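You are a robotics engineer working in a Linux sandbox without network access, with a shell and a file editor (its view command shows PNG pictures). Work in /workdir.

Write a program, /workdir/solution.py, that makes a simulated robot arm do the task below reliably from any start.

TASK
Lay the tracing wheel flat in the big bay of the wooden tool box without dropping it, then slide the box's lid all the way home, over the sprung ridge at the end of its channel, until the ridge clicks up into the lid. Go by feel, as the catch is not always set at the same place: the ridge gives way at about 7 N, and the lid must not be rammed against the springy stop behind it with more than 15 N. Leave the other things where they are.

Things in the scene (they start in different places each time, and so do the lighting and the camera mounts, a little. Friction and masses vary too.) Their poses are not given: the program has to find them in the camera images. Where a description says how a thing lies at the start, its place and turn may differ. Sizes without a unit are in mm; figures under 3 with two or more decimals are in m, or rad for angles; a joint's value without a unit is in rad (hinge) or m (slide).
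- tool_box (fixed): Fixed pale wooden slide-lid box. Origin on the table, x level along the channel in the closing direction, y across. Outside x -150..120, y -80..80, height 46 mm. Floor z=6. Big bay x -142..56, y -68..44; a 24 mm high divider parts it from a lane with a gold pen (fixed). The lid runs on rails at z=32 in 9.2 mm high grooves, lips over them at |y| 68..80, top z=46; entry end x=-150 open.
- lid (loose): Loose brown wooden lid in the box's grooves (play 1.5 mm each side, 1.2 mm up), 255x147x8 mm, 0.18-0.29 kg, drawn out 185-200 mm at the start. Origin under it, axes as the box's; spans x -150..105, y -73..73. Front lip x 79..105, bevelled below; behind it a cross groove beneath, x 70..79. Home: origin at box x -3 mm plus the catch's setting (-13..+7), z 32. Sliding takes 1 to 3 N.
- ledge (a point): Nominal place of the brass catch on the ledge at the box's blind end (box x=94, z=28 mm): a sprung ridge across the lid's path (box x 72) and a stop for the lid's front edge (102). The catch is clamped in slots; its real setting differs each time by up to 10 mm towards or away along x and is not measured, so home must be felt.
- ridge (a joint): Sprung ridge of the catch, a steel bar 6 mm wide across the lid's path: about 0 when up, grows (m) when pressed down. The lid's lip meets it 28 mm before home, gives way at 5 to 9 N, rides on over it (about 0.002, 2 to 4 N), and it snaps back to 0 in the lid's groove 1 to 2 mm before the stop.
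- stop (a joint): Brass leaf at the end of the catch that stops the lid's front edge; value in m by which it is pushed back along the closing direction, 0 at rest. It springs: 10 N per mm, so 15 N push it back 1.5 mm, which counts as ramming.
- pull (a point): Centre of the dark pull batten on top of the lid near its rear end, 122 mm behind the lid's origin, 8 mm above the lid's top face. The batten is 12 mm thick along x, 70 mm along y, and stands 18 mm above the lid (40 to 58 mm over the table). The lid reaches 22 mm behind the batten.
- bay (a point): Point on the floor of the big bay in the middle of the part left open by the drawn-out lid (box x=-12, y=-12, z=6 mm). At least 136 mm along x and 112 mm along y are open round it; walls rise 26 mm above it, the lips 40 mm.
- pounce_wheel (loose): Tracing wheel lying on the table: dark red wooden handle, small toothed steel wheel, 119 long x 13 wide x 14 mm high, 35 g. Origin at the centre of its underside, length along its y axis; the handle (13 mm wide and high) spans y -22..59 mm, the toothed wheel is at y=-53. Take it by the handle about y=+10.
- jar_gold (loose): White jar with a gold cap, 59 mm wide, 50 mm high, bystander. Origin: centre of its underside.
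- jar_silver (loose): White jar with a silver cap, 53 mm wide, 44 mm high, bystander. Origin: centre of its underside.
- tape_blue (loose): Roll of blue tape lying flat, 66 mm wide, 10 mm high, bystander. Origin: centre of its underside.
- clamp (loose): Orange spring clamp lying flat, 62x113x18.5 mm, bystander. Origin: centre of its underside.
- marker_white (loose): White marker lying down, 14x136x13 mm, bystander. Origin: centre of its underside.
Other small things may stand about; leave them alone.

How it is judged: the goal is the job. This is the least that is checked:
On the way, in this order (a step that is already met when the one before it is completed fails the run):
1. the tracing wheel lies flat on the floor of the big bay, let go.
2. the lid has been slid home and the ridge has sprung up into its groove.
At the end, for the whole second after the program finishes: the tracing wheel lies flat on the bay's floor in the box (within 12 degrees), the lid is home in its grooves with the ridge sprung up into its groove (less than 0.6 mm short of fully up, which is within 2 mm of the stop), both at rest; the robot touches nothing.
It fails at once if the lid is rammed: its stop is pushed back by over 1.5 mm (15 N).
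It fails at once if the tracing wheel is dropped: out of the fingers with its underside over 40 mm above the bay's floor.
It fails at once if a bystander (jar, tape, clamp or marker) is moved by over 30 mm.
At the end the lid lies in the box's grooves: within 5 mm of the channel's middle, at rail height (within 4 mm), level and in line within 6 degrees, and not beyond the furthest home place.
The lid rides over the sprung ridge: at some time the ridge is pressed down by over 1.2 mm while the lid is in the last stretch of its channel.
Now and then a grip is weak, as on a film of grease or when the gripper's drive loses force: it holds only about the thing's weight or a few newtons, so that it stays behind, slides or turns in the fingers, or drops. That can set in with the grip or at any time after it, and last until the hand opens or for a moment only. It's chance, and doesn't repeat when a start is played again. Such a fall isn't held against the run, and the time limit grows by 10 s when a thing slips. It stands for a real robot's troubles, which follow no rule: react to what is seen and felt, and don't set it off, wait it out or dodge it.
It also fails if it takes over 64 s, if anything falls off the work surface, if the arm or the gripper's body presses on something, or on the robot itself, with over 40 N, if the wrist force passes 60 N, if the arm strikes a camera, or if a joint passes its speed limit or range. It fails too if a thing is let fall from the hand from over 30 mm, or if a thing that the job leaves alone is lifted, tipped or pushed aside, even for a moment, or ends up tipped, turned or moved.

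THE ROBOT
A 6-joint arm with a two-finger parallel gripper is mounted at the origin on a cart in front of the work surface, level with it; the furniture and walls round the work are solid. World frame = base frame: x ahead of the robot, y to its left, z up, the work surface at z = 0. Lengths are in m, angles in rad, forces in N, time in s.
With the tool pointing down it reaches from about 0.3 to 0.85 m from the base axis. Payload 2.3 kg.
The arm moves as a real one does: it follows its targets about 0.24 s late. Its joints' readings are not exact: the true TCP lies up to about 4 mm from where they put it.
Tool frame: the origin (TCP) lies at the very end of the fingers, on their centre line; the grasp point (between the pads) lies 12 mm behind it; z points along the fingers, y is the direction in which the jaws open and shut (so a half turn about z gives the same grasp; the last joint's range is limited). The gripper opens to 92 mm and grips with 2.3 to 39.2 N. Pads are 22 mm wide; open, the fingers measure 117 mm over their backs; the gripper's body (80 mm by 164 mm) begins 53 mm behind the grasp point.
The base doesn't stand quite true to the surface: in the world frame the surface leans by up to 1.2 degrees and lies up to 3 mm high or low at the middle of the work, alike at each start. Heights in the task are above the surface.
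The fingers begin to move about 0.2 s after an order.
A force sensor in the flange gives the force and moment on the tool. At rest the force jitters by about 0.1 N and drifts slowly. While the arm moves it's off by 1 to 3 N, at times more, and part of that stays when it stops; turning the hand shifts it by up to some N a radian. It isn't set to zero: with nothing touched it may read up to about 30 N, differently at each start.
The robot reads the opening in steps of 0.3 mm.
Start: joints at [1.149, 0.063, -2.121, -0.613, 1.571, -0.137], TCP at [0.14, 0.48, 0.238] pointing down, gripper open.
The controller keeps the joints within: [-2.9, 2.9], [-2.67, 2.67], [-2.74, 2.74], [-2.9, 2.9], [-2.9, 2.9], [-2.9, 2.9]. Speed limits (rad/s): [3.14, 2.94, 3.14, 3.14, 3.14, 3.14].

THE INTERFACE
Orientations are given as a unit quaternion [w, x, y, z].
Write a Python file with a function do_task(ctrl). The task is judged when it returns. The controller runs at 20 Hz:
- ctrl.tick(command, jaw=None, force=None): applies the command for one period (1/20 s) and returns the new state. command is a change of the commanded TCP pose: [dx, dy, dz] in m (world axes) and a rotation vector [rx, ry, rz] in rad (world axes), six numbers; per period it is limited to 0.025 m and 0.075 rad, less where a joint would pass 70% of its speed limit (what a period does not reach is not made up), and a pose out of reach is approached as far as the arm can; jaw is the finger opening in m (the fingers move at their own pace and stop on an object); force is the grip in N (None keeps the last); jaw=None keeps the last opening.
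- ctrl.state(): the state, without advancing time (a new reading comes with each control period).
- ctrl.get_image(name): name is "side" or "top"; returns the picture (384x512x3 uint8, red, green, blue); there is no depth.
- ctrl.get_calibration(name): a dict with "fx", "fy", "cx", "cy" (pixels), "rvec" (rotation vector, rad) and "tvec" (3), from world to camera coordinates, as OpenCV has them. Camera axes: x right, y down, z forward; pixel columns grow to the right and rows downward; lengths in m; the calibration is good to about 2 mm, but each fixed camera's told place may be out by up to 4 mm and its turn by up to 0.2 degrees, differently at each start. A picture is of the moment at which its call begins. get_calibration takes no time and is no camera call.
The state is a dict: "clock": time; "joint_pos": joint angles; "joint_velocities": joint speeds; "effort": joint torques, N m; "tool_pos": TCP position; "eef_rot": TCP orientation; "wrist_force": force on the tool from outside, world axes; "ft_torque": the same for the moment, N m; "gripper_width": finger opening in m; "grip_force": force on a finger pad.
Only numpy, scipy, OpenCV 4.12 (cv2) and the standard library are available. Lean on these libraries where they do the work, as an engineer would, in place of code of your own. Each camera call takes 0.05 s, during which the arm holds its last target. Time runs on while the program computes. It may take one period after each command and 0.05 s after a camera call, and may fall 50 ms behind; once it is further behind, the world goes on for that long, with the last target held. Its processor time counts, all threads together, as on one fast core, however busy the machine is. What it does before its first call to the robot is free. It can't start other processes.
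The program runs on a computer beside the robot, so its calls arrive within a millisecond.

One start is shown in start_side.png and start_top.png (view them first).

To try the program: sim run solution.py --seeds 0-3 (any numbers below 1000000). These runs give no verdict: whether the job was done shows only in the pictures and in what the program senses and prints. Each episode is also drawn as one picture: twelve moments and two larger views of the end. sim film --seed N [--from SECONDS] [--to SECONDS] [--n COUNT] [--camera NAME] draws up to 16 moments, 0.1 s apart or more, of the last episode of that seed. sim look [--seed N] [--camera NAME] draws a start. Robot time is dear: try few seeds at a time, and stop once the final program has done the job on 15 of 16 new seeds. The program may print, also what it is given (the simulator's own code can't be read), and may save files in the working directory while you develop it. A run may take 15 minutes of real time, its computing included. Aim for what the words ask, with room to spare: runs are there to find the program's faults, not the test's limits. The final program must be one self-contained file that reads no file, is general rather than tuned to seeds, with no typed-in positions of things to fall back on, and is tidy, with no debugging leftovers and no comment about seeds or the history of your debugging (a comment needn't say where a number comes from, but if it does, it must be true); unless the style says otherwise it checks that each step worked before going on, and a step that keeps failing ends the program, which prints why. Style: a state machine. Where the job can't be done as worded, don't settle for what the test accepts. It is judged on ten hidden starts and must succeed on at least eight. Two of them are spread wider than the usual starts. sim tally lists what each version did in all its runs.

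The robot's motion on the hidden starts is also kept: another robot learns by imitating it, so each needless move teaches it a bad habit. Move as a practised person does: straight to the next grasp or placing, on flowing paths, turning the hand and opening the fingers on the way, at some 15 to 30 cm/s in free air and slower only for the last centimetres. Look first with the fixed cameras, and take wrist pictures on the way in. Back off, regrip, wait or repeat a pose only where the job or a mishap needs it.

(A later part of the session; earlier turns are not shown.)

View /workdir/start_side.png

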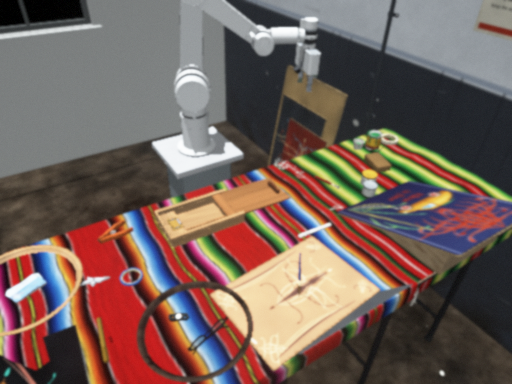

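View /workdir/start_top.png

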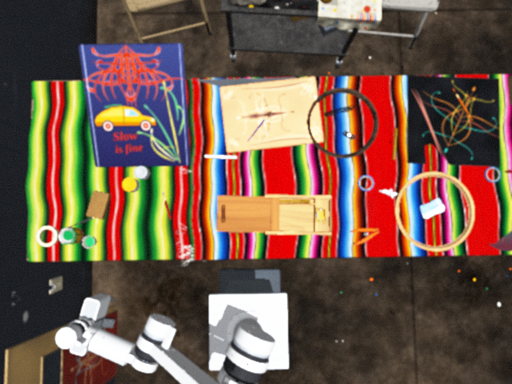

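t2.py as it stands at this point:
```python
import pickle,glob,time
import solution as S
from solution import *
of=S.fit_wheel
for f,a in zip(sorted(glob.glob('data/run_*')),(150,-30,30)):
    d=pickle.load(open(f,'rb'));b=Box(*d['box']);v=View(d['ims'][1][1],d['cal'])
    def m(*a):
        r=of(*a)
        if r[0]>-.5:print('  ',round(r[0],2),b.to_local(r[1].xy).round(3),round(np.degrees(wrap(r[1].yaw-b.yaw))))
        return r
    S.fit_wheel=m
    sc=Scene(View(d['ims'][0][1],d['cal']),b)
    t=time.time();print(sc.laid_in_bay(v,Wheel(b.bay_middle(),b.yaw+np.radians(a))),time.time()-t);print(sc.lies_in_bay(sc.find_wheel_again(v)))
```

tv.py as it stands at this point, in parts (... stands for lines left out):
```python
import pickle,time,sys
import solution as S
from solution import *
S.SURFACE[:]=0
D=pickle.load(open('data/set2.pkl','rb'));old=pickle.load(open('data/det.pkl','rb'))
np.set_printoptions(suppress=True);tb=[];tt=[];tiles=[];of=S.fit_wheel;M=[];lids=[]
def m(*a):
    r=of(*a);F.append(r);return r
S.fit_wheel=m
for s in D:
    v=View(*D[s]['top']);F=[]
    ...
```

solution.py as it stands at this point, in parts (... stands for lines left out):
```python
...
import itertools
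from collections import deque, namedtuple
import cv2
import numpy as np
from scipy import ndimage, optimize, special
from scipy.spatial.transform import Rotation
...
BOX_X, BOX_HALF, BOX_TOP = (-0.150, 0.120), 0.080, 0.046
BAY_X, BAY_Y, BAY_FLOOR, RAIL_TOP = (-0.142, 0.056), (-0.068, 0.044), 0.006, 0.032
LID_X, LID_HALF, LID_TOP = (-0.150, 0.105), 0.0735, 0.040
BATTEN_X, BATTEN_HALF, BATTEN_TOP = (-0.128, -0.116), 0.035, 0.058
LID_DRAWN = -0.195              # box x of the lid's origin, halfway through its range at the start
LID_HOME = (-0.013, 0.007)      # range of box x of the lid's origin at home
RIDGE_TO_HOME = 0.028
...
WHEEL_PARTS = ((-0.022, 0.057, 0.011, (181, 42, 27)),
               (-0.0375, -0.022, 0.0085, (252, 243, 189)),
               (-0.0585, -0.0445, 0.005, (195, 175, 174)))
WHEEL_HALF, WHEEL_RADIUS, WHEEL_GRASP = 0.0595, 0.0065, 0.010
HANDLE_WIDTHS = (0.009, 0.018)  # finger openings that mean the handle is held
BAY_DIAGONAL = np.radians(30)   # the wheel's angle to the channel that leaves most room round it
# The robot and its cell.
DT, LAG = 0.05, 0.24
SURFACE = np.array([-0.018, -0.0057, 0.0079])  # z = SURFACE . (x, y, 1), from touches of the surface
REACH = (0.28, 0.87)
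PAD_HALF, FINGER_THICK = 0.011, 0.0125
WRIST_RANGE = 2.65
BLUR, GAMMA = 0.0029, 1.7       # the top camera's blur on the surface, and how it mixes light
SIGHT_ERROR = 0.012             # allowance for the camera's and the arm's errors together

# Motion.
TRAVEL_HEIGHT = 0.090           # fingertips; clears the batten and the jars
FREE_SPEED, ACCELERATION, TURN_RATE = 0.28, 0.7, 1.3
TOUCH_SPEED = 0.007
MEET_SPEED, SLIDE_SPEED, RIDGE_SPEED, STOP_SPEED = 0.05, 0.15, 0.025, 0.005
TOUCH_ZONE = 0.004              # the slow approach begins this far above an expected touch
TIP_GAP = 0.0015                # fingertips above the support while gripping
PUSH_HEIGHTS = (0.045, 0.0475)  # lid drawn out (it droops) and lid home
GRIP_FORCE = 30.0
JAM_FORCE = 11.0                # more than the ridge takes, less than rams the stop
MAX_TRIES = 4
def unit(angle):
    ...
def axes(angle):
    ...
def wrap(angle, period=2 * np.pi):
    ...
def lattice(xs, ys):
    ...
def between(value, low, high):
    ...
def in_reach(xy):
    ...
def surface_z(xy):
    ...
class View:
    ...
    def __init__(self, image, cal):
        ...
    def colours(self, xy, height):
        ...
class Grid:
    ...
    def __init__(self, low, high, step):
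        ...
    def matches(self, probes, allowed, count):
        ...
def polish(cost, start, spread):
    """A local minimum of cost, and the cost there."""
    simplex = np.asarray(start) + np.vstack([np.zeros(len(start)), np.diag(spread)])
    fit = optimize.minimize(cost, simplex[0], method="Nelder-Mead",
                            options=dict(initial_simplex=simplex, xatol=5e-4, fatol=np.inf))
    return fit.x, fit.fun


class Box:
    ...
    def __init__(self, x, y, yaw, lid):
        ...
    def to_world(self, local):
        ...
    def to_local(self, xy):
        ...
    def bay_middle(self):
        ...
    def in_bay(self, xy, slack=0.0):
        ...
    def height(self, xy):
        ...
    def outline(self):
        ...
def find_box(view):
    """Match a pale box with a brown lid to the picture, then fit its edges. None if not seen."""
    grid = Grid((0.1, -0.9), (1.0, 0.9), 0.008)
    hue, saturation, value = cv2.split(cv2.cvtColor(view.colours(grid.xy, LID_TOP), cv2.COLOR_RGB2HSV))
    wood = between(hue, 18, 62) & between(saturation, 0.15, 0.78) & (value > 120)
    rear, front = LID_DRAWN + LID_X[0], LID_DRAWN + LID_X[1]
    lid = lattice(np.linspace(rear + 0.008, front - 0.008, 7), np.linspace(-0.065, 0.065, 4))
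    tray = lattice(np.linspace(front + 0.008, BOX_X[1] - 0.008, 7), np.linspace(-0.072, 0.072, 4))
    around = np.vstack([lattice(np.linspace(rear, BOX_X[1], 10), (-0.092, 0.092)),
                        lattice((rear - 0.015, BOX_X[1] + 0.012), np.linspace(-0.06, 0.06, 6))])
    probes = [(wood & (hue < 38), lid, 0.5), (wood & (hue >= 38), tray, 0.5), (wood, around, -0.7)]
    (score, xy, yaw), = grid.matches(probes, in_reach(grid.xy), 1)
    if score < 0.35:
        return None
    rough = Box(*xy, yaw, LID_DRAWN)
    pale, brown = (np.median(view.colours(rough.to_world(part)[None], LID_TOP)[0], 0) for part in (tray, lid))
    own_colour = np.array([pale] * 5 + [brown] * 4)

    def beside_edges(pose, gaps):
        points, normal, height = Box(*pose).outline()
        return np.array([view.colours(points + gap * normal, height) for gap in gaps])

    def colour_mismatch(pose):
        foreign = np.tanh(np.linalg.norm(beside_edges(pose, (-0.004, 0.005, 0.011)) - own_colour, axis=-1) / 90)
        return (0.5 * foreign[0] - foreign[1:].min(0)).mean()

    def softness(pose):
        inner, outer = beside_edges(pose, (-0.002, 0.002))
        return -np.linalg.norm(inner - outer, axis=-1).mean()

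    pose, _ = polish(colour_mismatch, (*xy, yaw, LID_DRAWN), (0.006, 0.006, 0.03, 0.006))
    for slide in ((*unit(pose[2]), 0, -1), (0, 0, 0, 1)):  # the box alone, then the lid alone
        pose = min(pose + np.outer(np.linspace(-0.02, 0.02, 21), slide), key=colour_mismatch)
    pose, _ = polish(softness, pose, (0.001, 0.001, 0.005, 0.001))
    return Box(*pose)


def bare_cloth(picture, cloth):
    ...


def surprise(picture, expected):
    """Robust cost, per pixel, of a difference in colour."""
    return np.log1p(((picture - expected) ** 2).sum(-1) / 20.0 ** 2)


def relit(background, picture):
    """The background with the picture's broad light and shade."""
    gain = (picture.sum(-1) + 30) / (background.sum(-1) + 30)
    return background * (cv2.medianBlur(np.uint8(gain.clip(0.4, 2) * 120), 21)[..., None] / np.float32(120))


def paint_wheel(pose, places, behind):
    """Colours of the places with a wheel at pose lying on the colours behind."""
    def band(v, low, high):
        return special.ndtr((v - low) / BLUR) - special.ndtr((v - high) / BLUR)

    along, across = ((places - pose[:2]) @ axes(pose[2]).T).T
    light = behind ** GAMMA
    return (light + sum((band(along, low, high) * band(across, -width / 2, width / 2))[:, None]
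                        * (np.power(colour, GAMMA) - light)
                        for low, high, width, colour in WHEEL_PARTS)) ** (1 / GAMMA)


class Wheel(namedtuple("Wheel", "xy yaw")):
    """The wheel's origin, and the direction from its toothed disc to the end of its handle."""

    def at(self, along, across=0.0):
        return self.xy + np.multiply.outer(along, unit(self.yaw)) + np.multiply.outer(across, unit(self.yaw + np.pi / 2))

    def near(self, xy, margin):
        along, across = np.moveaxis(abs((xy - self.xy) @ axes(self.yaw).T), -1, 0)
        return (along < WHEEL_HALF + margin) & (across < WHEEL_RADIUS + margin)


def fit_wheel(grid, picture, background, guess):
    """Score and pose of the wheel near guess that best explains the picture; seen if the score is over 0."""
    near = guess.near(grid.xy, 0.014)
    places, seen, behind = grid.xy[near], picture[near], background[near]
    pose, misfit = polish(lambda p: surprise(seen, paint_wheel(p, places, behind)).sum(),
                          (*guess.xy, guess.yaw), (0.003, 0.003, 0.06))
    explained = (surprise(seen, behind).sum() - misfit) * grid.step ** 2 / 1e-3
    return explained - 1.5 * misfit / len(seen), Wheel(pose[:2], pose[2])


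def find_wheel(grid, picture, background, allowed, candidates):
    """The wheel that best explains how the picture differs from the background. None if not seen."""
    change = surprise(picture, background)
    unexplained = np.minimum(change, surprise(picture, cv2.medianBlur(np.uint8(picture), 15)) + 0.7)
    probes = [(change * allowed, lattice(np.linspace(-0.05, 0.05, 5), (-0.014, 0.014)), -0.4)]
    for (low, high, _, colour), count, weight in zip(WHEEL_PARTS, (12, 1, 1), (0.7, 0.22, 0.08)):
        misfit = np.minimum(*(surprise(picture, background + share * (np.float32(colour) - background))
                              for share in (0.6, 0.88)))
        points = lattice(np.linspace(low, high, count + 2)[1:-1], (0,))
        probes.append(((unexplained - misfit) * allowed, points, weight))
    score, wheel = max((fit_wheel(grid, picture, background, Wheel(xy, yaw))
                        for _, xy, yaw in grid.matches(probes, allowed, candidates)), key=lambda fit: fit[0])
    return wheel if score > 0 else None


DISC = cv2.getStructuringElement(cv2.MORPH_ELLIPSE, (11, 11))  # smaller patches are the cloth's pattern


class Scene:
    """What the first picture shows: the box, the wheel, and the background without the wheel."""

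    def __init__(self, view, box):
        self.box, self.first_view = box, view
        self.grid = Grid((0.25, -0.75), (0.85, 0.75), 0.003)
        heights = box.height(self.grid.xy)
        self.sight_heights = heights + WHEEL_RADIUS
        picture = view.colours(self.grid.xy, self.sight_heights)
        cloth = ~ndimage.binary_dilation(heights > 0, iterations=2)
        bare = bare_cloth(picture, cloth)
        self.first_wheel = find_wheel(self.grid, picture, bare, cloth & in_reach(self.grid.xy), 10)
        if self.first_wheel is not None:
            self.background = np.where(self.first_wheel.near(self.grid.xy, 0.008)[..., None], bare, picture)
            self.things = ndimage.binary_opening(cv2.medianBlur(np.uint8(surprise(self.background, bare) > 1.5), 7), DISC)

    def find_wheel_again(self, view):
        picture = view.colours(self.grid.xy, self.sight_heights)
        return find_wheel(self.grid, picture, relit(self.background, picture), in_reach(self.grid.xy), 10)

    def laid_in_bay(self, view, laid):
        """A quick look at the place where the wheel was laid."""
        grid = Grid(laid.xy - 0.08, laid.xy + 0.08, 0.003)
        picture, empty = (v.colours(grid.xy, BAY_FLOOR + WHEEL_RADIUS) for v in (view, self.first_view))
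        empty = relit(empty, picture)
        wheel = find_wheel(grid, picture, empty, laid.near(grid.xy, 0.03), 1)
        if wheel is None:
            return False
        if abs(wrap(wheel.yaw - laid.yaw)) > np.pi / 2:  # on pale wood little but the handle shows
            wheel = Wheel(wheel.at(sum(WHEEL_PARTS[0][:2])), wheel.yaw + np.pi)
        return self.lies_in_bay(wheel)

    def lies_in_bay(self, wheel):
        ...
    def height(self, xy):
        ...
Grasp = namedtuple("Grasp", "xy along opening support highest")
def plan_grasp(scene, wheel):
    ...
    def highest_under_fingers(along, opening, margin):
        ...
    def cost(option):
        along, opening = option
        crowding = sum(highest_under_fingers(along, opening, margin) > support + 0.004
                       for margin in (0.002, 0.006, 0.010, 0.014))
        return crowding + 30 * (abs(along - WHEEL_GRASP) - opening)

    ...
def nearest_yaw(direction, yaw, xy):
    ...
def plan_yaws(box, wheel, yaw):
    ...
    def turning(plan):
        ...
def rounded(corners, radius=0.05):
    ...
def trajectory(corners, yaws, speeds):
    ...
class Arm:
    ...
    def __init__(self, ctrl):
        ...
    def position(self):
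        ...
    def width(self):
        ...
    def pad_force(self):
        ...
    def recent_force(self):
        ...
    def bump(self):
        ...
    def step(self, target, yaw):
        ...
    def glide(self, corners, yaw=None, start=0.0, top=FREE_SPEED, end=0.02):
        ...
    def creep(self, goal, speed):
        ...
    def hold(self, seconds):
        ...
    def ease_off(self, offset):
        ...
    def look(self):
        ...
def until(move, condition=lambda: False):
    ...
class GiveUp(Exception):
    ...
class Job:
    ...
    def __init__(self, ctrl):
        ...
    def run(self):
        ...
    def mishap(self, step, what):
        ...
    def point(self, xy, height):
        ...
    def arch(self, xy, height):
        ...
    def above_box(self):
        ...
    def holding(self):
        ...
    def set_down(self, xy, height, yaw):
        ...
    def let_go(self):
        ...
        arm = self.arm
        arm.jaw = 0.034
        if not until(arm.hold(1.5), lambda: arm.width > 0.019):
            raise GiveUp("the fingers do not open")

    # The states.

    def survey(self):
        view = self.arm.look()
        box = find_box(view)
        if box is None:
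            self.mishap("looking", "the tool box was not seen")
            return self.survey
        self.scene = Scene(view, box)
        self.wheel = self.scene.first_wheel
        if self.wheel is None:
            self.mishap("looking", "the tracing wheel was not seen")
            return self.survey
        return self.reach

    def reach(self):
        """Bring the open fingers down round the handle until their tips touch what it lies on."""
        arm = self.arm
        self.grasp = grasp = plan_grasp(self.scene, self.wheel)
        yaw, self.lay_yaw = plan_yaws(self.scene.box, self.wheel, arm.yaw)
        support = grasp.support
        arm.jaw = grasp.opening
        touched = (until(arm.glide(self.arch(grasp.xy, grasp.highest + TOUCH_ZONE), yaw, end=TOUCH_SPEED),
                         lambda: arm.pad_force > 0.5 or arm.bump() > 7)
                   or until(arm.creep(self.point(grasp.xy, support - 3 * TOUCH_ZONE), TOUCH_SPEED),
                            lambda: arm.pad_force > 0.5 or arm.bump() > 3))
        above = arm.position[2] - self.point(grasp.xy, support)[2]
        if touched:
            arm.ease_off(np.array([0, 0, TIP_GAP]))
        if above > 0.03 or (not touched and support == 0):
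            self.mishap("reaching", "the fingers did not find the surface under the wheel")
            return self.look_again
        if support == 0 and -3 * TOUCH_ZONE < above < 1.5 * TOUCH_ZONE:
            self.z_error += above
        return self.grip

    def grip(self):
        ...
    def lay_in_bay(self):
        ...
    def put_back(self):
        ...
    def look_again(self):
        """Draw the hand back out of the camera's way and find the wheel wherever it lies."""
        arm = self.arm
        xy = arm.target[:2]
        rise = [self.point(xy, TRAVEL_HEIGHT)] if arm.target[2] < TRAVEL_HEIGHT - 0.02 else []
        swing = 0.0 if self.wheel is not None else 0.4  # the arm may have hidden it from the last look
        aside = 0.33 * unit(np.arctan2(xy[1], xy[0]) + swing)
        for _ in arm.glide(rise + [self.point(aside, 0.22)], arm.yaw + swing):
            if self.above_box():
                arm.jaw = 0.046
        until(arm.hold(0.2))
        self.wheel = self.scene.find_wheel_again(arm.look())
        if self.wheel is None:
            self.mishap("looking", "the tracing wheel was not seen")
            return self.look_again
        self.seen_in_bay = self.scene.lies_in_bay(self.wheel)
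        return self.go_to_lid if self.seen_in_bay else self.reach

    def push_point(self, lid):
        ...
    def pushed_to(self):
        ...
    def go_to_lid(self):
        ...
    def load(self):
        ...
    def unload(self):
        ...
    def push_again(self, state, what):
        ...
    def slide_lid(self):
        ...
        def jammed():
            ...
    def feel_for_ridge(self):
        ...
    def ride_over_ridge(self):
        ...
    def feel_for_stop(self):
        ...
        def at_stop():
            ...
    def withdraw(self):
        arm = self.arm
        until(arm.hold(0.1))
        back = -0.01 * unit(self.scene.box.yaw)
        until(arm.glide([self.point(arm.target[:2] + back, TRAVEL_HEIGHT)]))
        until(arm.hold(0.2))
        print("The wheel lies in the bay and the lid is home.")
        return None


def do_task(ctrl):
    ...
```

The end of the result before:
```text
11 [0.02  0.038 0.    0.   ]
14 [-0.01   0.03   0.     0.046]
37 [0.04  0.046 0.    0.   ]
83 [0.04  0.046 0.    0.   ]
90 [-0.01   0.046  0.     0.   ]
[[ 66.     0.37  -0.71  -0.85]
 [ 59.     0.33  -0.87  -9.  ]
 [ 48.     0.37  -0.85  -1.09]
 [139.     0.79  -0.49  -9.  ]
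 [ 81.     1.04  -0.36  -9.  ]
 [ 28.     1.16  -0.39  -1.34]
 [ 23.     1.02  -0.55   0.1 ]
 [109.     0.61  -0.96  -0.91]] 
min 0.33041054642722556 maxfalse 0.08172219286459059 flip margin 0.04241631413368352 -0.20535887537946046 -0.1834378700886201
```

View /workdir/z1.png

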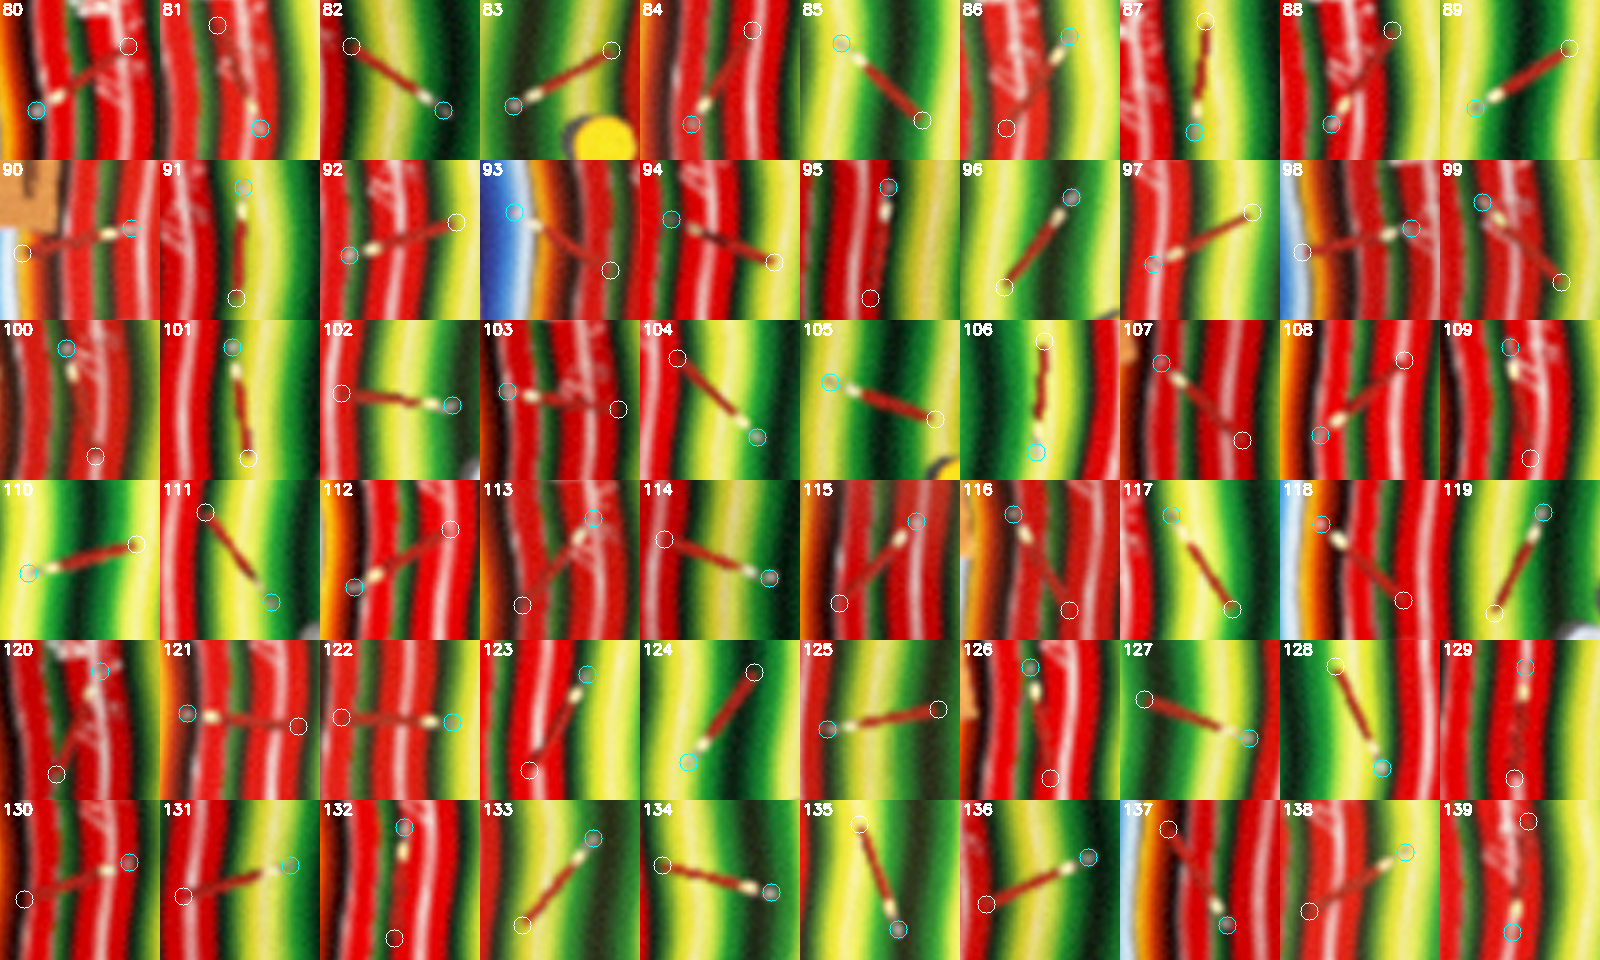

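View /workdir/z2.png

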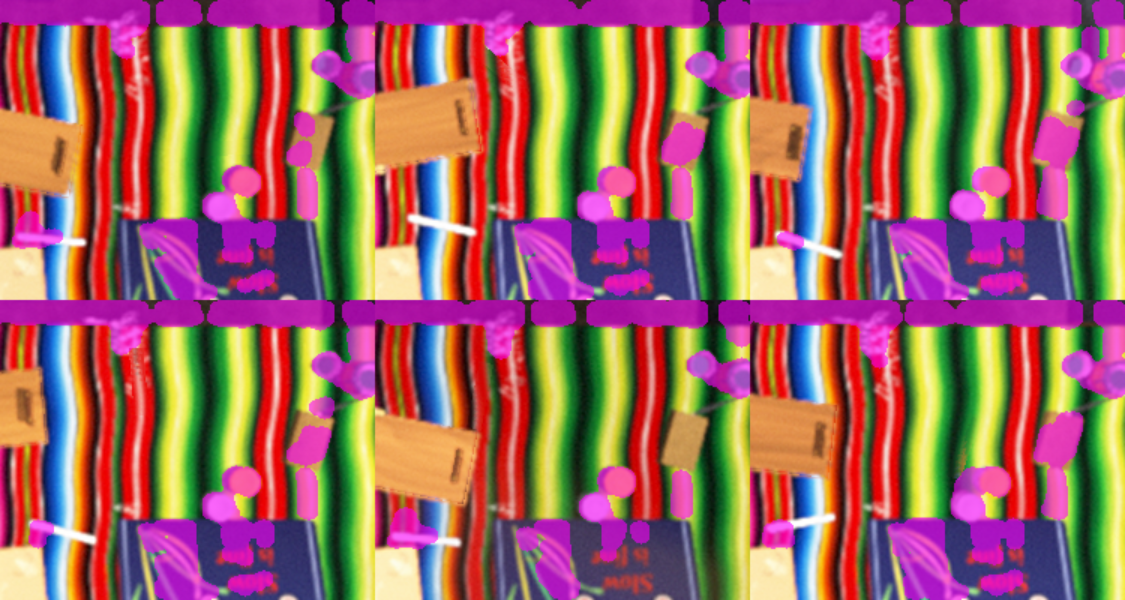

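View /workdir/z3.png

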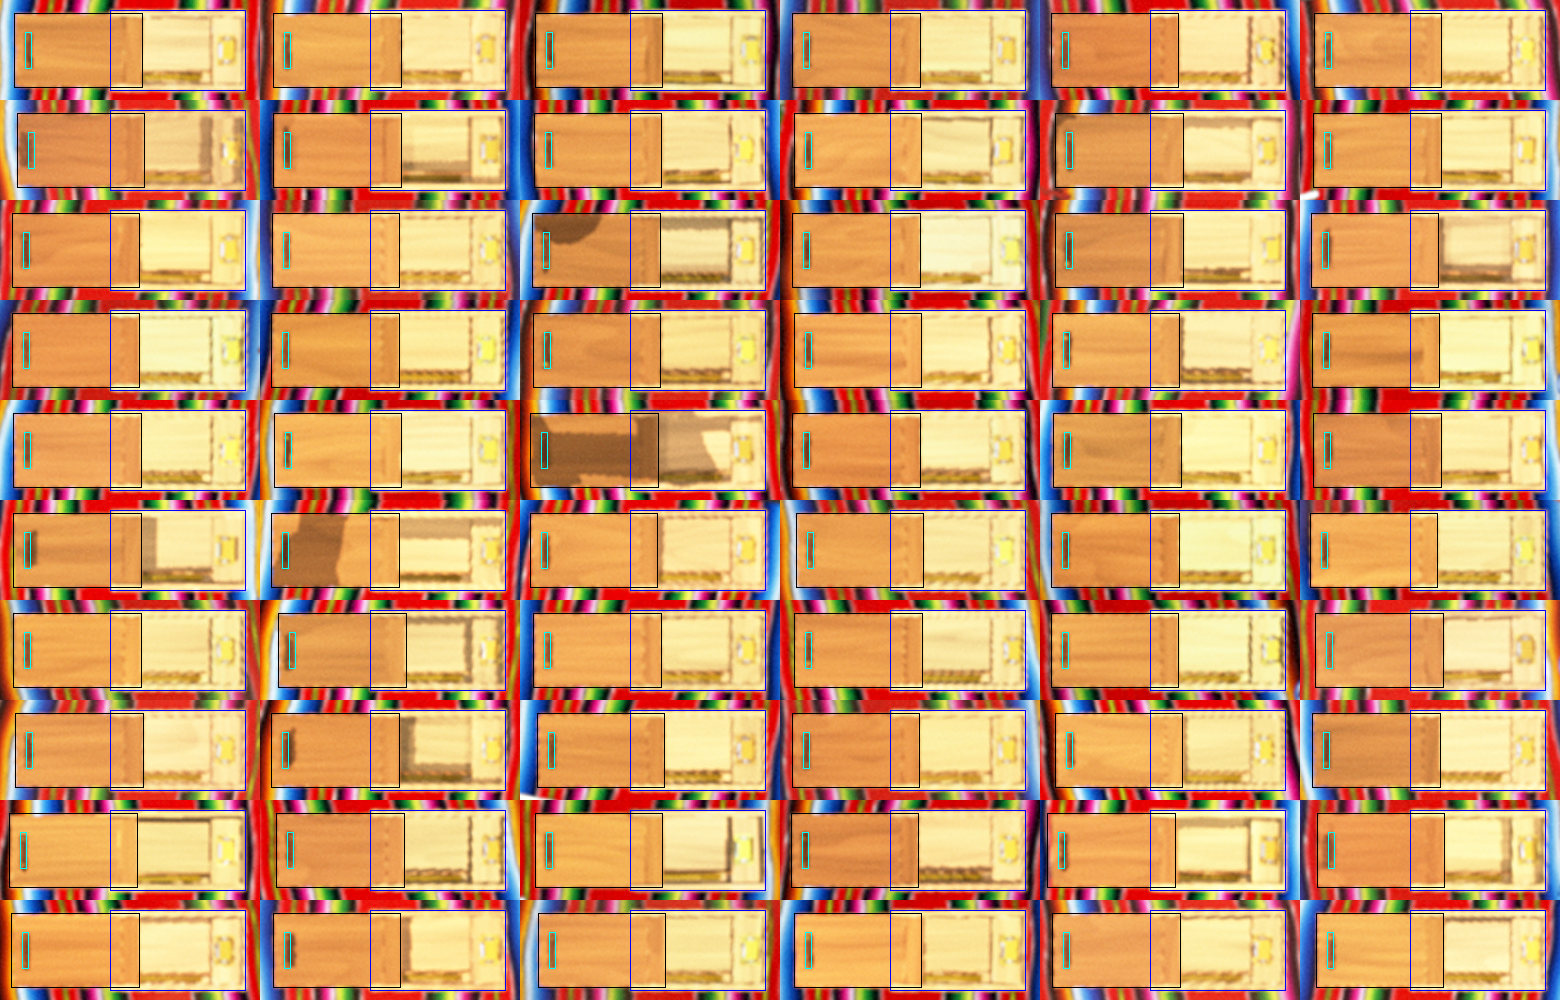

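```bash
cd /workdir; cat > ts.py <<'E'
import pickle,time,sys,os
import solution as S
from solution import *
S.SURFACE[:]=0
D=pickle.load(open('data/set2.pkl','rb'));rng=np.random.default_rng(0)
if not os.path.exists('data/ref.pkl'):
    R={}
    for s in D:
        v=View(*D[s]['top']);b=find_box(v);R[s]=(b,tuple(Scene(v,b).first_wheel))
    pickle.dump(R,open('data/ref.pkl','wb'))
R=pickle.load(open('data/ref.pkl','rb'));bad=[];bb=[];ex=[]
for s in list(D)[:100]:
    im,c=D[s]['top'];v=View(im,c);b0,w0=R[s]
    yy,xx=np.mgrid[:384,:512];m=np.zeros((384,512),np.float32)
    for tgt in(w0[0],b0.origin):
        p=v.matrix@[*tgt,0,1];p=p[:2]/p[2]+rng.normal(0,8,2);a=rng.uniform(0,7)
        m=np.maximum(m,(abs((xx-p[0])*np.cos(a)+(yy-p[1])*np.sin(a))<rng.uniform(10,25))&(np.hypot(xx-p[0],yy-p[1])<60))
    m=cv2.GaussianBlur(np.float32(m),None,1);v=View(im*(1-m[...,None]*rng.uniform(.25,.45)),c)
    b=find_box(v)
    if b is None or np.linalg.norm(b.origin-b0.origin)>.007 or abs(b.lid-b0.lid)>.009:bb.append((s,b and (b.origin-b0.origin).round(3),b and round(b.lid-b0.lid,3)))
    sc=Scene(v,b0);w=sc.first_wheel
    if w is None or np.linalg.norm(w.xy-w0[0])>.007 or abs(wrap(w.yaw-w0[1]))>.15:bad.append((s,w and (w.xy-w0[0]).round(3).tolist()))
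    elif plan_grasp(sc,w).highest>0:ex.append(s)
print('box',bb,'\nwheel',len(bad),bad,'\nslow',ex)
E
sed -i 's/(11, 11))  #/(15, 15))  #/; s/return crowding + 30 \* (abs(along - WHEEL_GRASP) - opening)/return crowding + 55 * abs(along - WHEEL_GRASP) - 30 * opening/; s/(value > 120)/(value > 70)/' solution.py; python3 ts.py
```

```text
box [(8, array([ 0.003, -0.018]), np.float64(-0.018)), (11, array([-0.003, -0.01 ]), np.float64(-0.014)), (13, array([0.002, 0.014]), np.float64(0.014)), (15, array([-0.003, -0.015]), np.float64(-0.016)), (18, array([-0.001,  0.021]), np.float64(0.02)), (24, array([ 0.   , -0.019]), np.float64(-0.019)), (25, array([ 0.015, -0.014]), np.float64(-0.014)), (26, array([-0.001,  0.01 ]), np.float64(0.009)), (29, array([-0.001, -0.018]), np.float64(-0.018)), (35, array([0.002, 0.02 ]), np.float64(0.019)), (39, array([0.002, 0.012]), np.float64(0.012)), (47, array([-0.003, -0.014]), np.float64(-0.014)), (56, array([-0.001,  0.008]), np.float64(0.008)), (64, array([-0.001, -0.013]), np.float64(-0.013)), (67, array([0.   , 0.022]), np.float64(0.021)), (72, array([-0.002, -0.019]), np.float64(-0.019)), (78, array([ 0.001, -0.014]), np.float64(-0.014)), (79, array([-0.   , -0.001]), np.float64(-0.012)), (82, array([-0.002,  0.   ]), np.float64(0.022)), (86, array([ 0.004, -0.033]), np.float64(-0.033)), (89, array([-0.   , -0.014]), np.float64(-0.014)), (95, array([-0.002,  0.012]), np.float64(0.012)), (96, array([-0.001, -0.02 ]), np.float64(-0.021)), (97, array([-0.002, -0.019]), np.float64(-0.019))] 
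wheel 79 [(0, None), (1, None), (2, None), (6, None), (7, None), (8, None), (9, None), (10, None), (11, None), (12, None), (13, None), (14, None), (15, None), (17, None), (19, None), (21, [0.248, -0.248]), (22, None), (23, None), (24, None), (25, None), (26, None), (28, None), (29, None), (30, None), (31, None), (32, None), (33, None), (34, None), (35, None), (36, None), (37, None), (38, None), (40, None), (41, None), (42, None), (43, None), (44, None), (45, None), (46, None), (47, None), (48, None), (49, None), (51, None), (53, None), (54, None), (55, None), (56, None), (57, None), (58, None), (59, None), (60, None), (61, None), (63, None), (64, None), (66, None), (69, None), (70, None), (71, None), (76, None), (78, None), (79, None), (80, None), (81, None), (82, None), (84, None), (86, None), (87, None), (88, None), (89, None), (90, None), (91, None), (92, None), (93, None), (94, None), (95, None), (96, None), (97, None), (98, [-0.126, -0.532]), (99, None)] 
slow []
```

```bash
cd /workdir; cat > ed.py <<'E'
s=open('solution.py').read()
def rep(a,b):
    global s
    assert s.count(a)==1,a
    s=s.replace(a,b)
def span(a,b,new):
    global s
    i=s.index(a);j=s.index(b,i);s=s[:i]+new+s[j:]
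def save():open('solution.py','w').write(s)
E
python3 - <<'E'
from ed import *
rep("""        foreign = np.tanh(np.linalg.norm(beside_edges(pose, (-0.004, 0.005, 0.011)) - own_colour, axis=-1) / 90)
        return (0.5 * foreign[0] - foreign[1:].min(0)).mean()
""","""        seen = beside_edges(pose, (-0.004, 0.005, 0.011))
        light = (seen.sum(-1) / own_colour.sum(-1)).clip(DEEPEST_SHADE, 1 / DEEPEST_SHADE)
        foreign = np.tanh(np.linalg.norm(seen / light[..., None] - own_colour, axis=-1) / 70)
        return (0.5 * foreign[0] - foreign[1:].min(0)).mean() + 10 * max(abs(pose[3] - LID_DRAWN) - 0.009, 0)
""")
rep("SIGHT_ERROR = 0.012 ","DEEPEST_SHADE = 0.55            # share of the light left in the arm's shadow\nSIGHT_ERROR = 0.012 ")
span("def relit(","def paint_wheel",'''def relit(picture, reference):
    """The picture with its broad light and shade made like the reference's."""
    gain = (picture.sum(-1) + 10) / (reference.sum(-1) + 10)
    gain = cv2.medianBlur(np.uint8(gain.clip(0.4, 2) * 120), 21)
    return (picture * (np.float32(120) / gain[..., None])).clip(0, 255)


''')
rep("def paint_wheel(pose, places, behind):\n    \"\"\"Colours of the places with a wheel at pose lying","def paint_wheel(pose, shade, places, behind):\n    \"\"\"Colours of the places with a wheel at pose, lit by shade, lying")
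rep("np.power(colour, GAMMA)","np.multiply(colour, shade) ** GAMMA")
rep("""    pose, misfit = polish(lambda p: surprise(seen, paint_wheel(p, places, behind)).sum(),
                          (*guess.xy, guess.yaw), (0.003, 0.003, 0.06))
""","""    pose, misfit = polish(
        lambda p: surprise(seen, paint_wheel(p, np.clip(p[3], DEEPEST_SHADE, 1.1), places, behind)).sum(),
        (*guess.xy, guess.yaw, 0.95), (0.003, 0.003, 0.06, -0.15))
""")
rep("""        misfit = np.minimum(*(surprise(picture, background + share * (np.float32(colour) - background))
                              for share in (0.6, 0.88)))
""","""        misfit = np.min([surprise(picture, background + share * (np.float32(colour) * shade - background))
                         for share, shade in ((0.6, 1), (0.88, 1), (0.8, 0.7))], 0)
""")
rep("""        bare = bare_cloth(picture, cloth)
        self.first_wheel = find_wheel(self.grid, picture, bare""","""        picture = relit(picture, bare_cloth(picture, cloth))
        bare = bare_cloth(picture, cloth)
        self.first_wheel = find_wheel(self.grid, picture, bare""")
rep("find_wheel(self.grid, picture, relit(self.background, picture),","find_wheel(self.grid, relit(picture, self.background), self.background,")
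rep("""        empty = relit(empty, picture)
        wheel = find_wheel(grid, picture, empty,""","""        wheel = find_wheel(grid, relit(picture, empty), empty,""")
rep("xatol=5e-4, fatol=np.inf","xatol=5e-4, fatol=np.inf, maxfev=150")
save()
E
python3 ts.py; python3 tv.py;  python3 t2.py | grep -v '^  '
```

```text
box [] 
wheel 22 [(14, [0.339, -0.688]), (22, [0.163, -0.738]), (23, [0.312, -0.72]), (25, [0.28, -0.783]), (28, [0.288, -0.679]), (34, [0.227, -0.71]), (35, [0.163, -0.755]), (40, [0.267, -0.667]), (42, [0.258, -0.763]), (51, [0.174, -0.736]), (55, [0.192, -0.65]), (58, [0.17, -0.715]), (59, [0.282, -0.65]), (66, [0.178, -0.714]), (67, [0.23, -0.69]), (72, [0.157, -0.668]), (75, [0.207, -0.634]), (81, [0.283, -0.715]), (86, [0.289, -0.744]), (87, [0.325, -0.781]), (95, [0.201, -0.742]), (97, [0.223, -0.766])] 
slow []
11 [0.02  0.046 0.    0.   ]
moved 14 [ 0.33975478 -0.68765519]
moved 22 [ 0.16164443 -0.73138434]
moved 23 [ 0.31157588 -0.71986888]
moved 25 [ 0.2789386  -0.78212879]
moved 40 [ 0.2667498  -0.66602829]
moved 48 [ 0.17207456 -0.69766558]
moved 58 [ 0.17074626 -0.71475926]
moved 59 [ 0.28298689 -0.65033082]
moved 66 [ 0.17993919 -0.71354224]
80 [0.01  0.038 0.    0.   ]
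83 [0.01 0.03 0.   0.  ]
90 [-0.01   0.046  0.     0.   ]
[[ 87.     1.39   1.34   0.93]
 [129.     1.32   1.25   1.15]
 [ 72.     1.52   1.45  -9.  ]
 [ 93.     1.47   1.38  -9.  ]
 [100.     1.42   1.28   1.06]
 [126.     1.6    1.43  -2.4 ]
 [ 58.     1.65   1.45   1.39]
 [ 40.     1.41   1.13  -9.  ]] 
min 1.1312076442280592 maxfalse 1.6661860675079807 flip margin 0.16887578669669012 -0.20324258827969288 -0.18346605412772943
True 0.04628729820251465
True
True 0.03237128257751465
True
True 0.03881430625915527
True
```

```bash
cd /workdir; python3 - <<'E'
from ed import *
rep("""    return explained - 1.5 * misfit / len(seen), Wheel""","""    dimness = np.clip(0.9 - pose[3], 0, 0.9 - DEEPEST_SHADE)  # dark brown things fit a shaded wheel too
    return explained - 1.5 * misfit / len(seen) - 6 * dimness, Wheel""")
rep("seen if the score is over 0","seen if the score is over SEEN") if 0 else None
save()
E
python3 ts.py & python3 tv.py; wait
```

```text
box [] 
wheel 29 [(9, None), (14, None), (22, None), (23, None), (25, None), (28, None), (32, None), (34, None), (35, None), (37, None), (40, None), (42, None), (45, None), (48, None), (51, None), (55, None), (58, None), (59, None), (60, None), (61, None), (66, None), (80, None), (81, None), (87, None), (93, None), (94, None), (95, None), (97, None), (98, None)] 
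slow []
11 [0.02  0.046 0.    0.   ]
80 [0.01  0.038 0.    0.   ]
83 [0.01 0.03 0.   0.  ]
90 [-0.01   0.046  0.     0.   ]
[[ 81.     0.48  -0.48  -9.  ]
 [ 66.     0.21  -0.79  -0.97]
 [ 59.     0.13  -0.92  -9.  ]
 [139.     0.38  -0.75  -9.  ]
 [ 48.     0.67  -0.87  -1.07]
 [109.     0.6   -0.96  -0.89]
 [ 25.     1.03  -0.54  -9.  ]
 [ 23.     1.01  -0.63  -0.18]] 
min 0.13127887249082582 maxfalse -0.13473892659717396 flip margin 0.16887578669669012 -0.20324258827969288 -0.18346605412772943
```

```bash
cd /workdir; cat > tf.py <<'E'
import pickle
from multiprocessing import Pool
import solution as S
from solution import *
S.SURFACE[:]=0
D=pickle.load(open('data/set2.pkl','rb'));R=pickle.load(open('data/ref.pkl','rb'))
def fit(grid,picture,background,guess):
    near = guess.near(grid.xy, 0.014)
    places, seen, behind = grid.xy[near], picture[near], background[near]
    pose, misfit = polish(lambda p: surprise(seen, paint_wheel(p, np.clip(p[3], .55, 1.1), places, behind)).sum(),(*guess.xy, guess.yaw, 0.95), (0.003, 0.003, 0.06, -0.15))
    w=Wheel(pose[:2],pose[2]);sh=np.clip(pose[3],.55,1.1)
    pa=paint_wheel(pose,sh,places,behind);e0=surprise(seen,behind);e1=surprise(seen,pa)
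    al,ac=((places-w.xy)@axes(w.yaw).T).T
    h=(al>-.018)&(al<.052)&(abs(ac)<.003);f=(abs(al+.03)<.005)&(abs(ac)<.003)
    if h.sum()==0 or f.sum()==0:return -9,w
    F.append((np.linalg.norm(w.xy-W[0])<.008 and abs(wrap(w.yaw-W[1]))<.2,np.linalg.norm(w.xy-W[0]),(e0.sum()-misfit)*.009,misfit/len(seen),max(.9-sh,0),e1[h].mean(),e1[f].mean(),(e0-e1)[f].mean()))
    return 1,w
S.fit_wheel=fit
def one(a):
    global F,W
    s,k=a;rng=np.random.default_rng(s*7+k);im,c=D[s]['top'];v=View(im,c);b0,W=R[s];F=[]
    if k:
        yy,xx=np.mgrid[:384,:512];p=v.matrix@[*W[0],0,1];p=p[:2]/p[2]+rng.normal(0,8,2);a=rng.uniform(0,7)
        m=(abs((xx-p[0])*np.cos(a)+(yy-p[1])*np.sin(a))<rng.uniform(10,25))&(np.hypot(xx-p[0],yy-p[1])<60)
        v=View(im*(1-cv2.GaussianBlur(np.float32(m),None,1)[...,None]*rng.uniform(.25,.45)),c)
    Scene(v,b0);return np.array([(s,k,*f) for f in F],float)
X=np.vstack(Pool(4).map(one,[(s,k) for s in D for k in (0,1)]));np.save('data/feat.npy',X)
E
python3 tf.py; cat > tg.py <<'E'
from solution import *
np.set_printoptions(suppress=True,precision=2,linewidth=200)
X=np.load('data/feat.npy');X=X[(X[:,2]>0)|(X[:,3]>.05)];y=X[:,2]>0;A=np.c_[X[:,4:],np.ones(len(X))]
print('cands with truth',[len(set(X[y&(X[:,1]==k),0])) for k in(0,1)])
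def rep(w):
    sc=A@w;print(w,'clean true min',np.sort(sc[y&(X[:,1]==0)])[:4],'shadow pct',np.percentile(sc[y&(X[:,1]==1)],[0,3,10,25]),'false',np.sort(sc[~y])[-4:])
for use in([1,1,1,1,1,1,1],[1,1,0,1,0,1,1],[1,1,0,1,1,0,1],[1,1,0,0,0,1,1],[1,0,0,1,1,0,1],[1,0,1,1,0,1,1],[1,0,0,1,0,1,1]):
    u=np.array(use);w=optimize.minimize(lambda w:np.logaddexp(0,-(2*y-1)*(A@(w*u))).sum()+.05*w[:-1]@w[:-1],np.zeros(7)).x*u;rep(w/w[0])
E
python3 tg.py
```

```text
cands with truth [140, 134]
[ 1.   -2.65 -0.41 -0.9  -0.12  0.5   0.24] clean true min [0.02 0.51 0.63 0.69] shadow pct [-0.71  0.05  1.01  2.22] false [0.23 0.23 0.26 0.76]
[ 1.   -2.8   0.   -0.95  0.    0.58  0.03] clean true min [-0.12  0.52  0.54  0.54] shadow pct [-0.6  -0.05  1.13  2.36] false [0.14 0.14 0.33 0.83]
[ 1.   -3.03  0.   -1.38 -0.92  0.    2.85] clean true min [-0.57  0.29  0.52  0.61] shadow pct [-1.53 -0.07  1.45  2.63] false [-0.25  1.37  1.42  1.42]
[ 1.   -3.87  0.    0.    0.    0.59 -0.11] clean true min [-0.23 -0.05  0.21  0.22] shadow pct [-0.73 -0.04  0.96  2.15] false [-0.25  0.1   0.3   0.64]
[ 1.    0.    0.   -2.13 -0.92  0.    1.1 ] clean true min [-0.74 -0.64  0.36  0.42] shadow pct [-2.65 -0.62  0.84  1.82] false [0.17 0.47 0.72 0.72]
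[ 1.    0.   -0.25 -2.25  0.    0.39 -0.73] clean true min [-0.43 -0.32 -0.25 -0.13] shadow pct [-1.53 -0.65  0.5   1.57] false [-0.03  0.04  0.18  0.61]
[ 1.    0.    0.   -2.29  0.    0.41 -0.77] clean true min [-0.45 -0.37 -0.27 -0.18] shadow pct [-1.59 -0.62  0.56  1.62] false [-0.05  0.05  0.21  0.62]
```

```bash
cd /workdir; python3 - <<'E'
from ed import *
span("def fit_wheel(","def find_wheel(",'''def fit_wheel(grid, picture, background, guess):
    """Score and pose of the wheel near guess that best explains the picture. Over 0 counts as seen."""
    near = guess.near(grid.xy, 0.014)
    places, seen, behind = grid.xy[near], picture[near], background[near]

    def misfit(p):
        return surprise(seen, paint_wheel(Wheel(p[:2], p[2]), np.clip(p[3], DEEPEST_SHADE, 1.1), places, behind))

    fit = polish(lambda p: misfit(p).sum(), (*guess.xy, guess.yaw, 0.95), (0.003, 0.003, 0.06, -0.15))
    wheel, left = Wheel(fit[:2], fit[2]), misfit(fit)
    explained = surprise(seen, behind) - left
    handle, ferrule = (cover ** 4 / (np.sum(cover ** 4) + 1e-9) for cover in wheel.covers(places)[:2])
    area = grid.step ** 2 / 1e-3
    return area * explained.sum() + 0.5 * ferrule @ explained - 2.7 * left.mean() - 0.9 * handle @ left + 0.7, wheel


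''')
span("def paint_wheel(","class Wheel(","")
rep("""(across < WHEEL_RADIUS + margin)
""",'''(across < WHEEL_RADIUS + margin)

    def covers(self, places):
        """For each part, the share that it has in the blurred picture of each place."""
        def band(v, low, high):
            return special.ndtr((v - low) / BLUR) - special.ndtr((v - high) / BLUR)

        along, across = ((places - self.xy) @ axes(self.yaw).T).T
        return [band(along, low, high) * band(across, -width / 2, width / 2) for low, high, width, _ in WHEEL_PARTS]


def paint_wheel(wheel, shade, places, behind):
    """Colours of the places with the wheel, dimmed by shade, lying on the colours behind."""
    light = behind ** GAMMA
    return (light + sum(cover[:, None] * (np.multiply(colour, shade) ** GAMMA - light)
                        for cover, (*_, colour) in zip(wheel.covers(places), WHEEL_PARTS))) ** (1 / GAMMA)
''')
rep('"""A local minimum of cost, and the cost there."""','"""A local minimum of cost."""')
span("    fit = optimize.minimize(","\n\nclass Box",'''    return optimize.minimize(cost, simplex[0], method="Nelder-Mead",
                             options=dict(initial_simplex=simplex, xatol=5e-4, fatol=np.inf, maxfev=150)).x
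''')
s2=__import__('ed');s2.s=s2.s.replace("pose, _ = polish","pose = polish")
span("    def survey(self)","    def reach(self)",'''    def survey(self):
        arm = self.arm
        view = arm.look()
        box = find_box(view)
        if box is not None:
            self.scene = Scene(view, box)
            self.wheel = self.scene.first_wheel
        if self.wheel is not None:
            return self.reach
        self.mishap("looking", f"the {'tool box' if box is None else 'tracing wheel'} was not seen")
        swing = Rotation.from_euler("z", 0.3)  # the arm's shadow may lie on it
        until(arm.glide([swing.apply(arm.target)], arm.yaw + 0.3))
        until(arm.hold(LAG))
        return self.survey

''')
rep("until(arm.hold(0.2))\n        self.wheel","until(arm.hold(LAG))\n        self.wheel")
save()
E
python3 ts.py & python3 tv.py; wait;  python3 t2.py
```

```text
box [] 
wheel 4 [(34, None), (42, [0.192, -0.417]), (55, None), (95, None)] 
slow []
11 [0.02  0.046 0.    0.   ]
80 [0.01  0.038 0.    0.   ]
83 [0.01 0.03 0.   0.  ]
90 [-0.01   0.046  0.     0.   ]
[[ 81.     0.31  -0.47  -9.  ]
 [ 25.     1.06  -0.19  -9.  ]
 [ 66.     0.89  -0.84  -0.73]
 [ 23.     1.09  -0.69  -1.9 ]
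 [139.     0.98  -1.    -9.  ]
 [129.     0.98  -1.25   0.39]
 [ 59.     1.04  -1.32  -9.  ]
 [ 14.     1.56  -1.04  -9.  ]] 
min 0.30511194131810127 maxfalse 1.0284399820220789 flip margin 0.5963445165394239 -0.20324258827969288 -0.18346605412772943
   5.69 [-0.601  0.129] 135
   3.47 [-0.017 -0.01 ] 150
True 0.04466414451599121
   3.47 [-0.017 -0.01 ] 150
   3.03 [-0.048  0.008] -30
   -0.08 [0.086 0.367] 65
   -0.38 [-1.004 -0.185] -169
True
   6.89 [-0.622  0.06 ] -29
   2.11 [-0.591  0.043] 151
   3.7 [-0.015 -0.016] -29
True 0.033925771713256836
   3.71 [-0.015 -0.016] -29
   2.59 [ 0.016 -0.034] 151
   -0.3 [0.387 0.152] 109
True
   4.74 [-0.637 -0.033] 81
   -0.49 [0.214 0.19 ] -171
   3.46 [-0.021 -0.007] 30
True 0.03231239318847656
   3.43 [-0.021 -0.007] 30
   2.55 [0.01 0.01] -150
   -0.36 [0.314 0.047] 107
True
```

```bash
cd /workdir; cat solution.py tail.py > dev.py; sim run dev.py --seeds 3,59,83,90,14,106 || echo fail; python3 an.py 6
```

View /workdir/z1.png

```text
seed 3: ran (19.9 s, 0.75 s of it while the program computed)
  peaks (forces smoothed over 0.04 s; joint_speed as a share of its limit): {'wrist_N': 20.35, 'joint_speed': 0.23}
  printed:
    12.4 s, sliding the lid: it jammed in its channel.
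    The wheel lies in the bay and the lid is home.
    /workdir/data/run_1799216834121871539.pkl
seed 59: ran (18.22 s, 0.68 s of it while the program computed)
  peaks (forces smoothed over 0.04 s; joint_speed as a share of its limit): {'wrist_N': 21.29, 'joint_speed': 0.49}
  printed:
    The wheel lies in the bay and the lid is home.
    /workdir/data/run_1799216833048759922.pkl
seed 83: ran (19.2 s, 0.65 s of it while the program computed)
  peaks (forces smoothed over 0.04 s; joint_speed as a share of its limit): {'wrist_N': 15.63, 'joint_speed': 0.37}
  printed:
    The wheel lies in the bay and the lid is home.
    /workdir/data/run_1799216830745297464.pkl
seed 90: ran (18.16 s, 0.66 s of it while the program computed)
  peaks (forces smoothed over 0.04 s; joint_speed as a share of its limit): {'wrist_N': 19.25, 'joint_speed': 0.35}
  printed:
    The wheel lies in the bay and the lid is home.
    /workdir/data/run_1799216829719948941.pkl
seed 14: ran (18.64 s, 0.74 s of it while the program computed)
  peaks (forces smoothed over 0.04 s; joint_speed as a share of its limit): {'wrist_N': 19.43, 'joint_speed': 0.33}
  printed:
    The wheel lies in the bay and the lid is home.
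    /workdir/data/run_1799216853302649128.pkl
seed 106: ran (18.42 s, 0.72 s of it while the program computed)
  peaks (forces smoothed over 0.04 s; joint_speed as a share of its limit): {'wrist_N': 17.65, 'joint_speed': 0.36}
  printed:
    The wheel lies in the bay and the lid is home.
    /workdir/data/run_1799216850141018477.pkl
seed 3 drawn, picture: /workdir/pics/film_14_3.png
seed 14 drawn, picture: /workdir/pics/film_14_14.png
seed 59 drawn, picture: /workdir/pics/film_14_59.png
seed 83 drawn, picture: /workdir/pics/film_14_83.png
seed 90 drawn, picture: /workdir/pics/film_14_90.png
seed 106 drawn, picture: /workdir/pics/film_14_106.png
6 run
948941.pkl reach@0.8 grip@4.6 lay_in_bay@5.1 go_to_lid@8.9 slide_lid@11.0 feel_for_ridge@12.5 ride_over_ridge@13.6 feel_for_stop@14.2 withdraw@16.0 end 16.9
   touch [571.  215.3  -3.6] zerr 0.0 gripz 2.3 w 13.1 F 20 | lay [ 463.3 -137.5    8.6] rel 2.2 F 9 q6 2.49
   lid -189.5 contact -190.6 slide max 4.7 ridge at -32.8 pk 4.8 ride 2.2 click min 0.0 stop at +27.7 pk 5.1
297464.pkl reach@0.8 grip@4.2 lay_in_bay@4.6 go_to_lid@9.6 slide_lid@11.7 feel_for_ridge@13.2 ride_over_ridge@14.6 feel_for_stop@15.2 withdraw@17.1 end 17.9
   touch [543.8 456.4  -4.5] zerr 0.1 gripz 2.0 w 13.1 F 17 | lay [ 412.9 -222.7    9.4] rel 1.6 F 9 q6 2.66
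   lid -194.9 contact -189.1 slide max 7.5 ridge at -27.6 pk 5.4 ride 2.3 click min 0.0 stop at +28.1 pk 5.7
759922.pkl reach@0.8 grip@4.2 lay_in_bay@4.8 go_to_lid@8.5 slide_lid@10.7 feel_for_ridge@12.2 ride_over_ridge@13.6 feel_for_stop@14.2 withdraw@16.1 end 16.9
   touch [424.  206.3  -0.9] zerr 0.1 gripz 2.3 w 13.1 F 24 | lay [ 497.9 -139.3    7.8] rel 2.0 F 6 q6 1.53
   lid -190.3 contact -193.8 slide max 2.4 ridge at -26.7 pk 4.6 ride 2.0 click min 0.0 stop at +28.0 pk 5.5
871539.pkl reach@0.8 grip@4.5 lay_in_bay@5.0 go_to_lid@9.7 slide_lid@11.8 feel_for_ridge@14.0 ride_over_ridge@15.3 feel_for_stop@15.9 withdraw@17.8 end 18.6
   touch [573.9 359.5  -4.6] zerr -0.0 gripz 2.5 w 13.1 F 16 | lay [ 453.7 -226.2    9.3] rel 2.3 F 10 q6 2.01
   lid -199.4 contact -198.2 slide max 19.5 ridge at -26.6 pk 7.5 ride 3.5 click min 0.0 stop at +27.7 pk 5.1
018477.pkl reach@0.8 grip@3.9 lay_in_bay@4.5 go_to_lid@9.3 slide_lid@11.4 feel_for_ridge@13.0 ride_over_ridge@13.8 feel_for_stop@14.4 withdraw@16.3 end 17.1
   touch [418.5 466.7  -2.2] zerr 0.1 gripz 2.3 w 13.1 F 18 | lay [ 455.5 -166.6    8.7] rel 1.9 F 10 q6 1.69
   lid -200.6 contact -198.8 slide max 6.2 ridge at -39.9 pk 5.4 ride 2.4 click min 0.0 stop at +28.2 pk 5.2
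649128.pkl reach@0.8 grip@4.0 lay_in_bay@4.5 go_to_lid@8.5 slide_lid@10.6 feel_for_ridge@12.2 ride_over_ridge@14.0 feel_for_stop@14.6 withdraw@16.5 end 17.3
   touch [371.5 242.3   0.1] zerr 0.3 gripz 2.4 w 13.1 F 23 | lay [ 512.9 -130.     7.5] rel 1.7 F 8 q6 1.90
   lid -192.9 contact -182.7 slide max 8.9 ridge at -15.6 pk 6.2 ride 3.1 click min 0.0 stop at +28.1 pk 5.4
```

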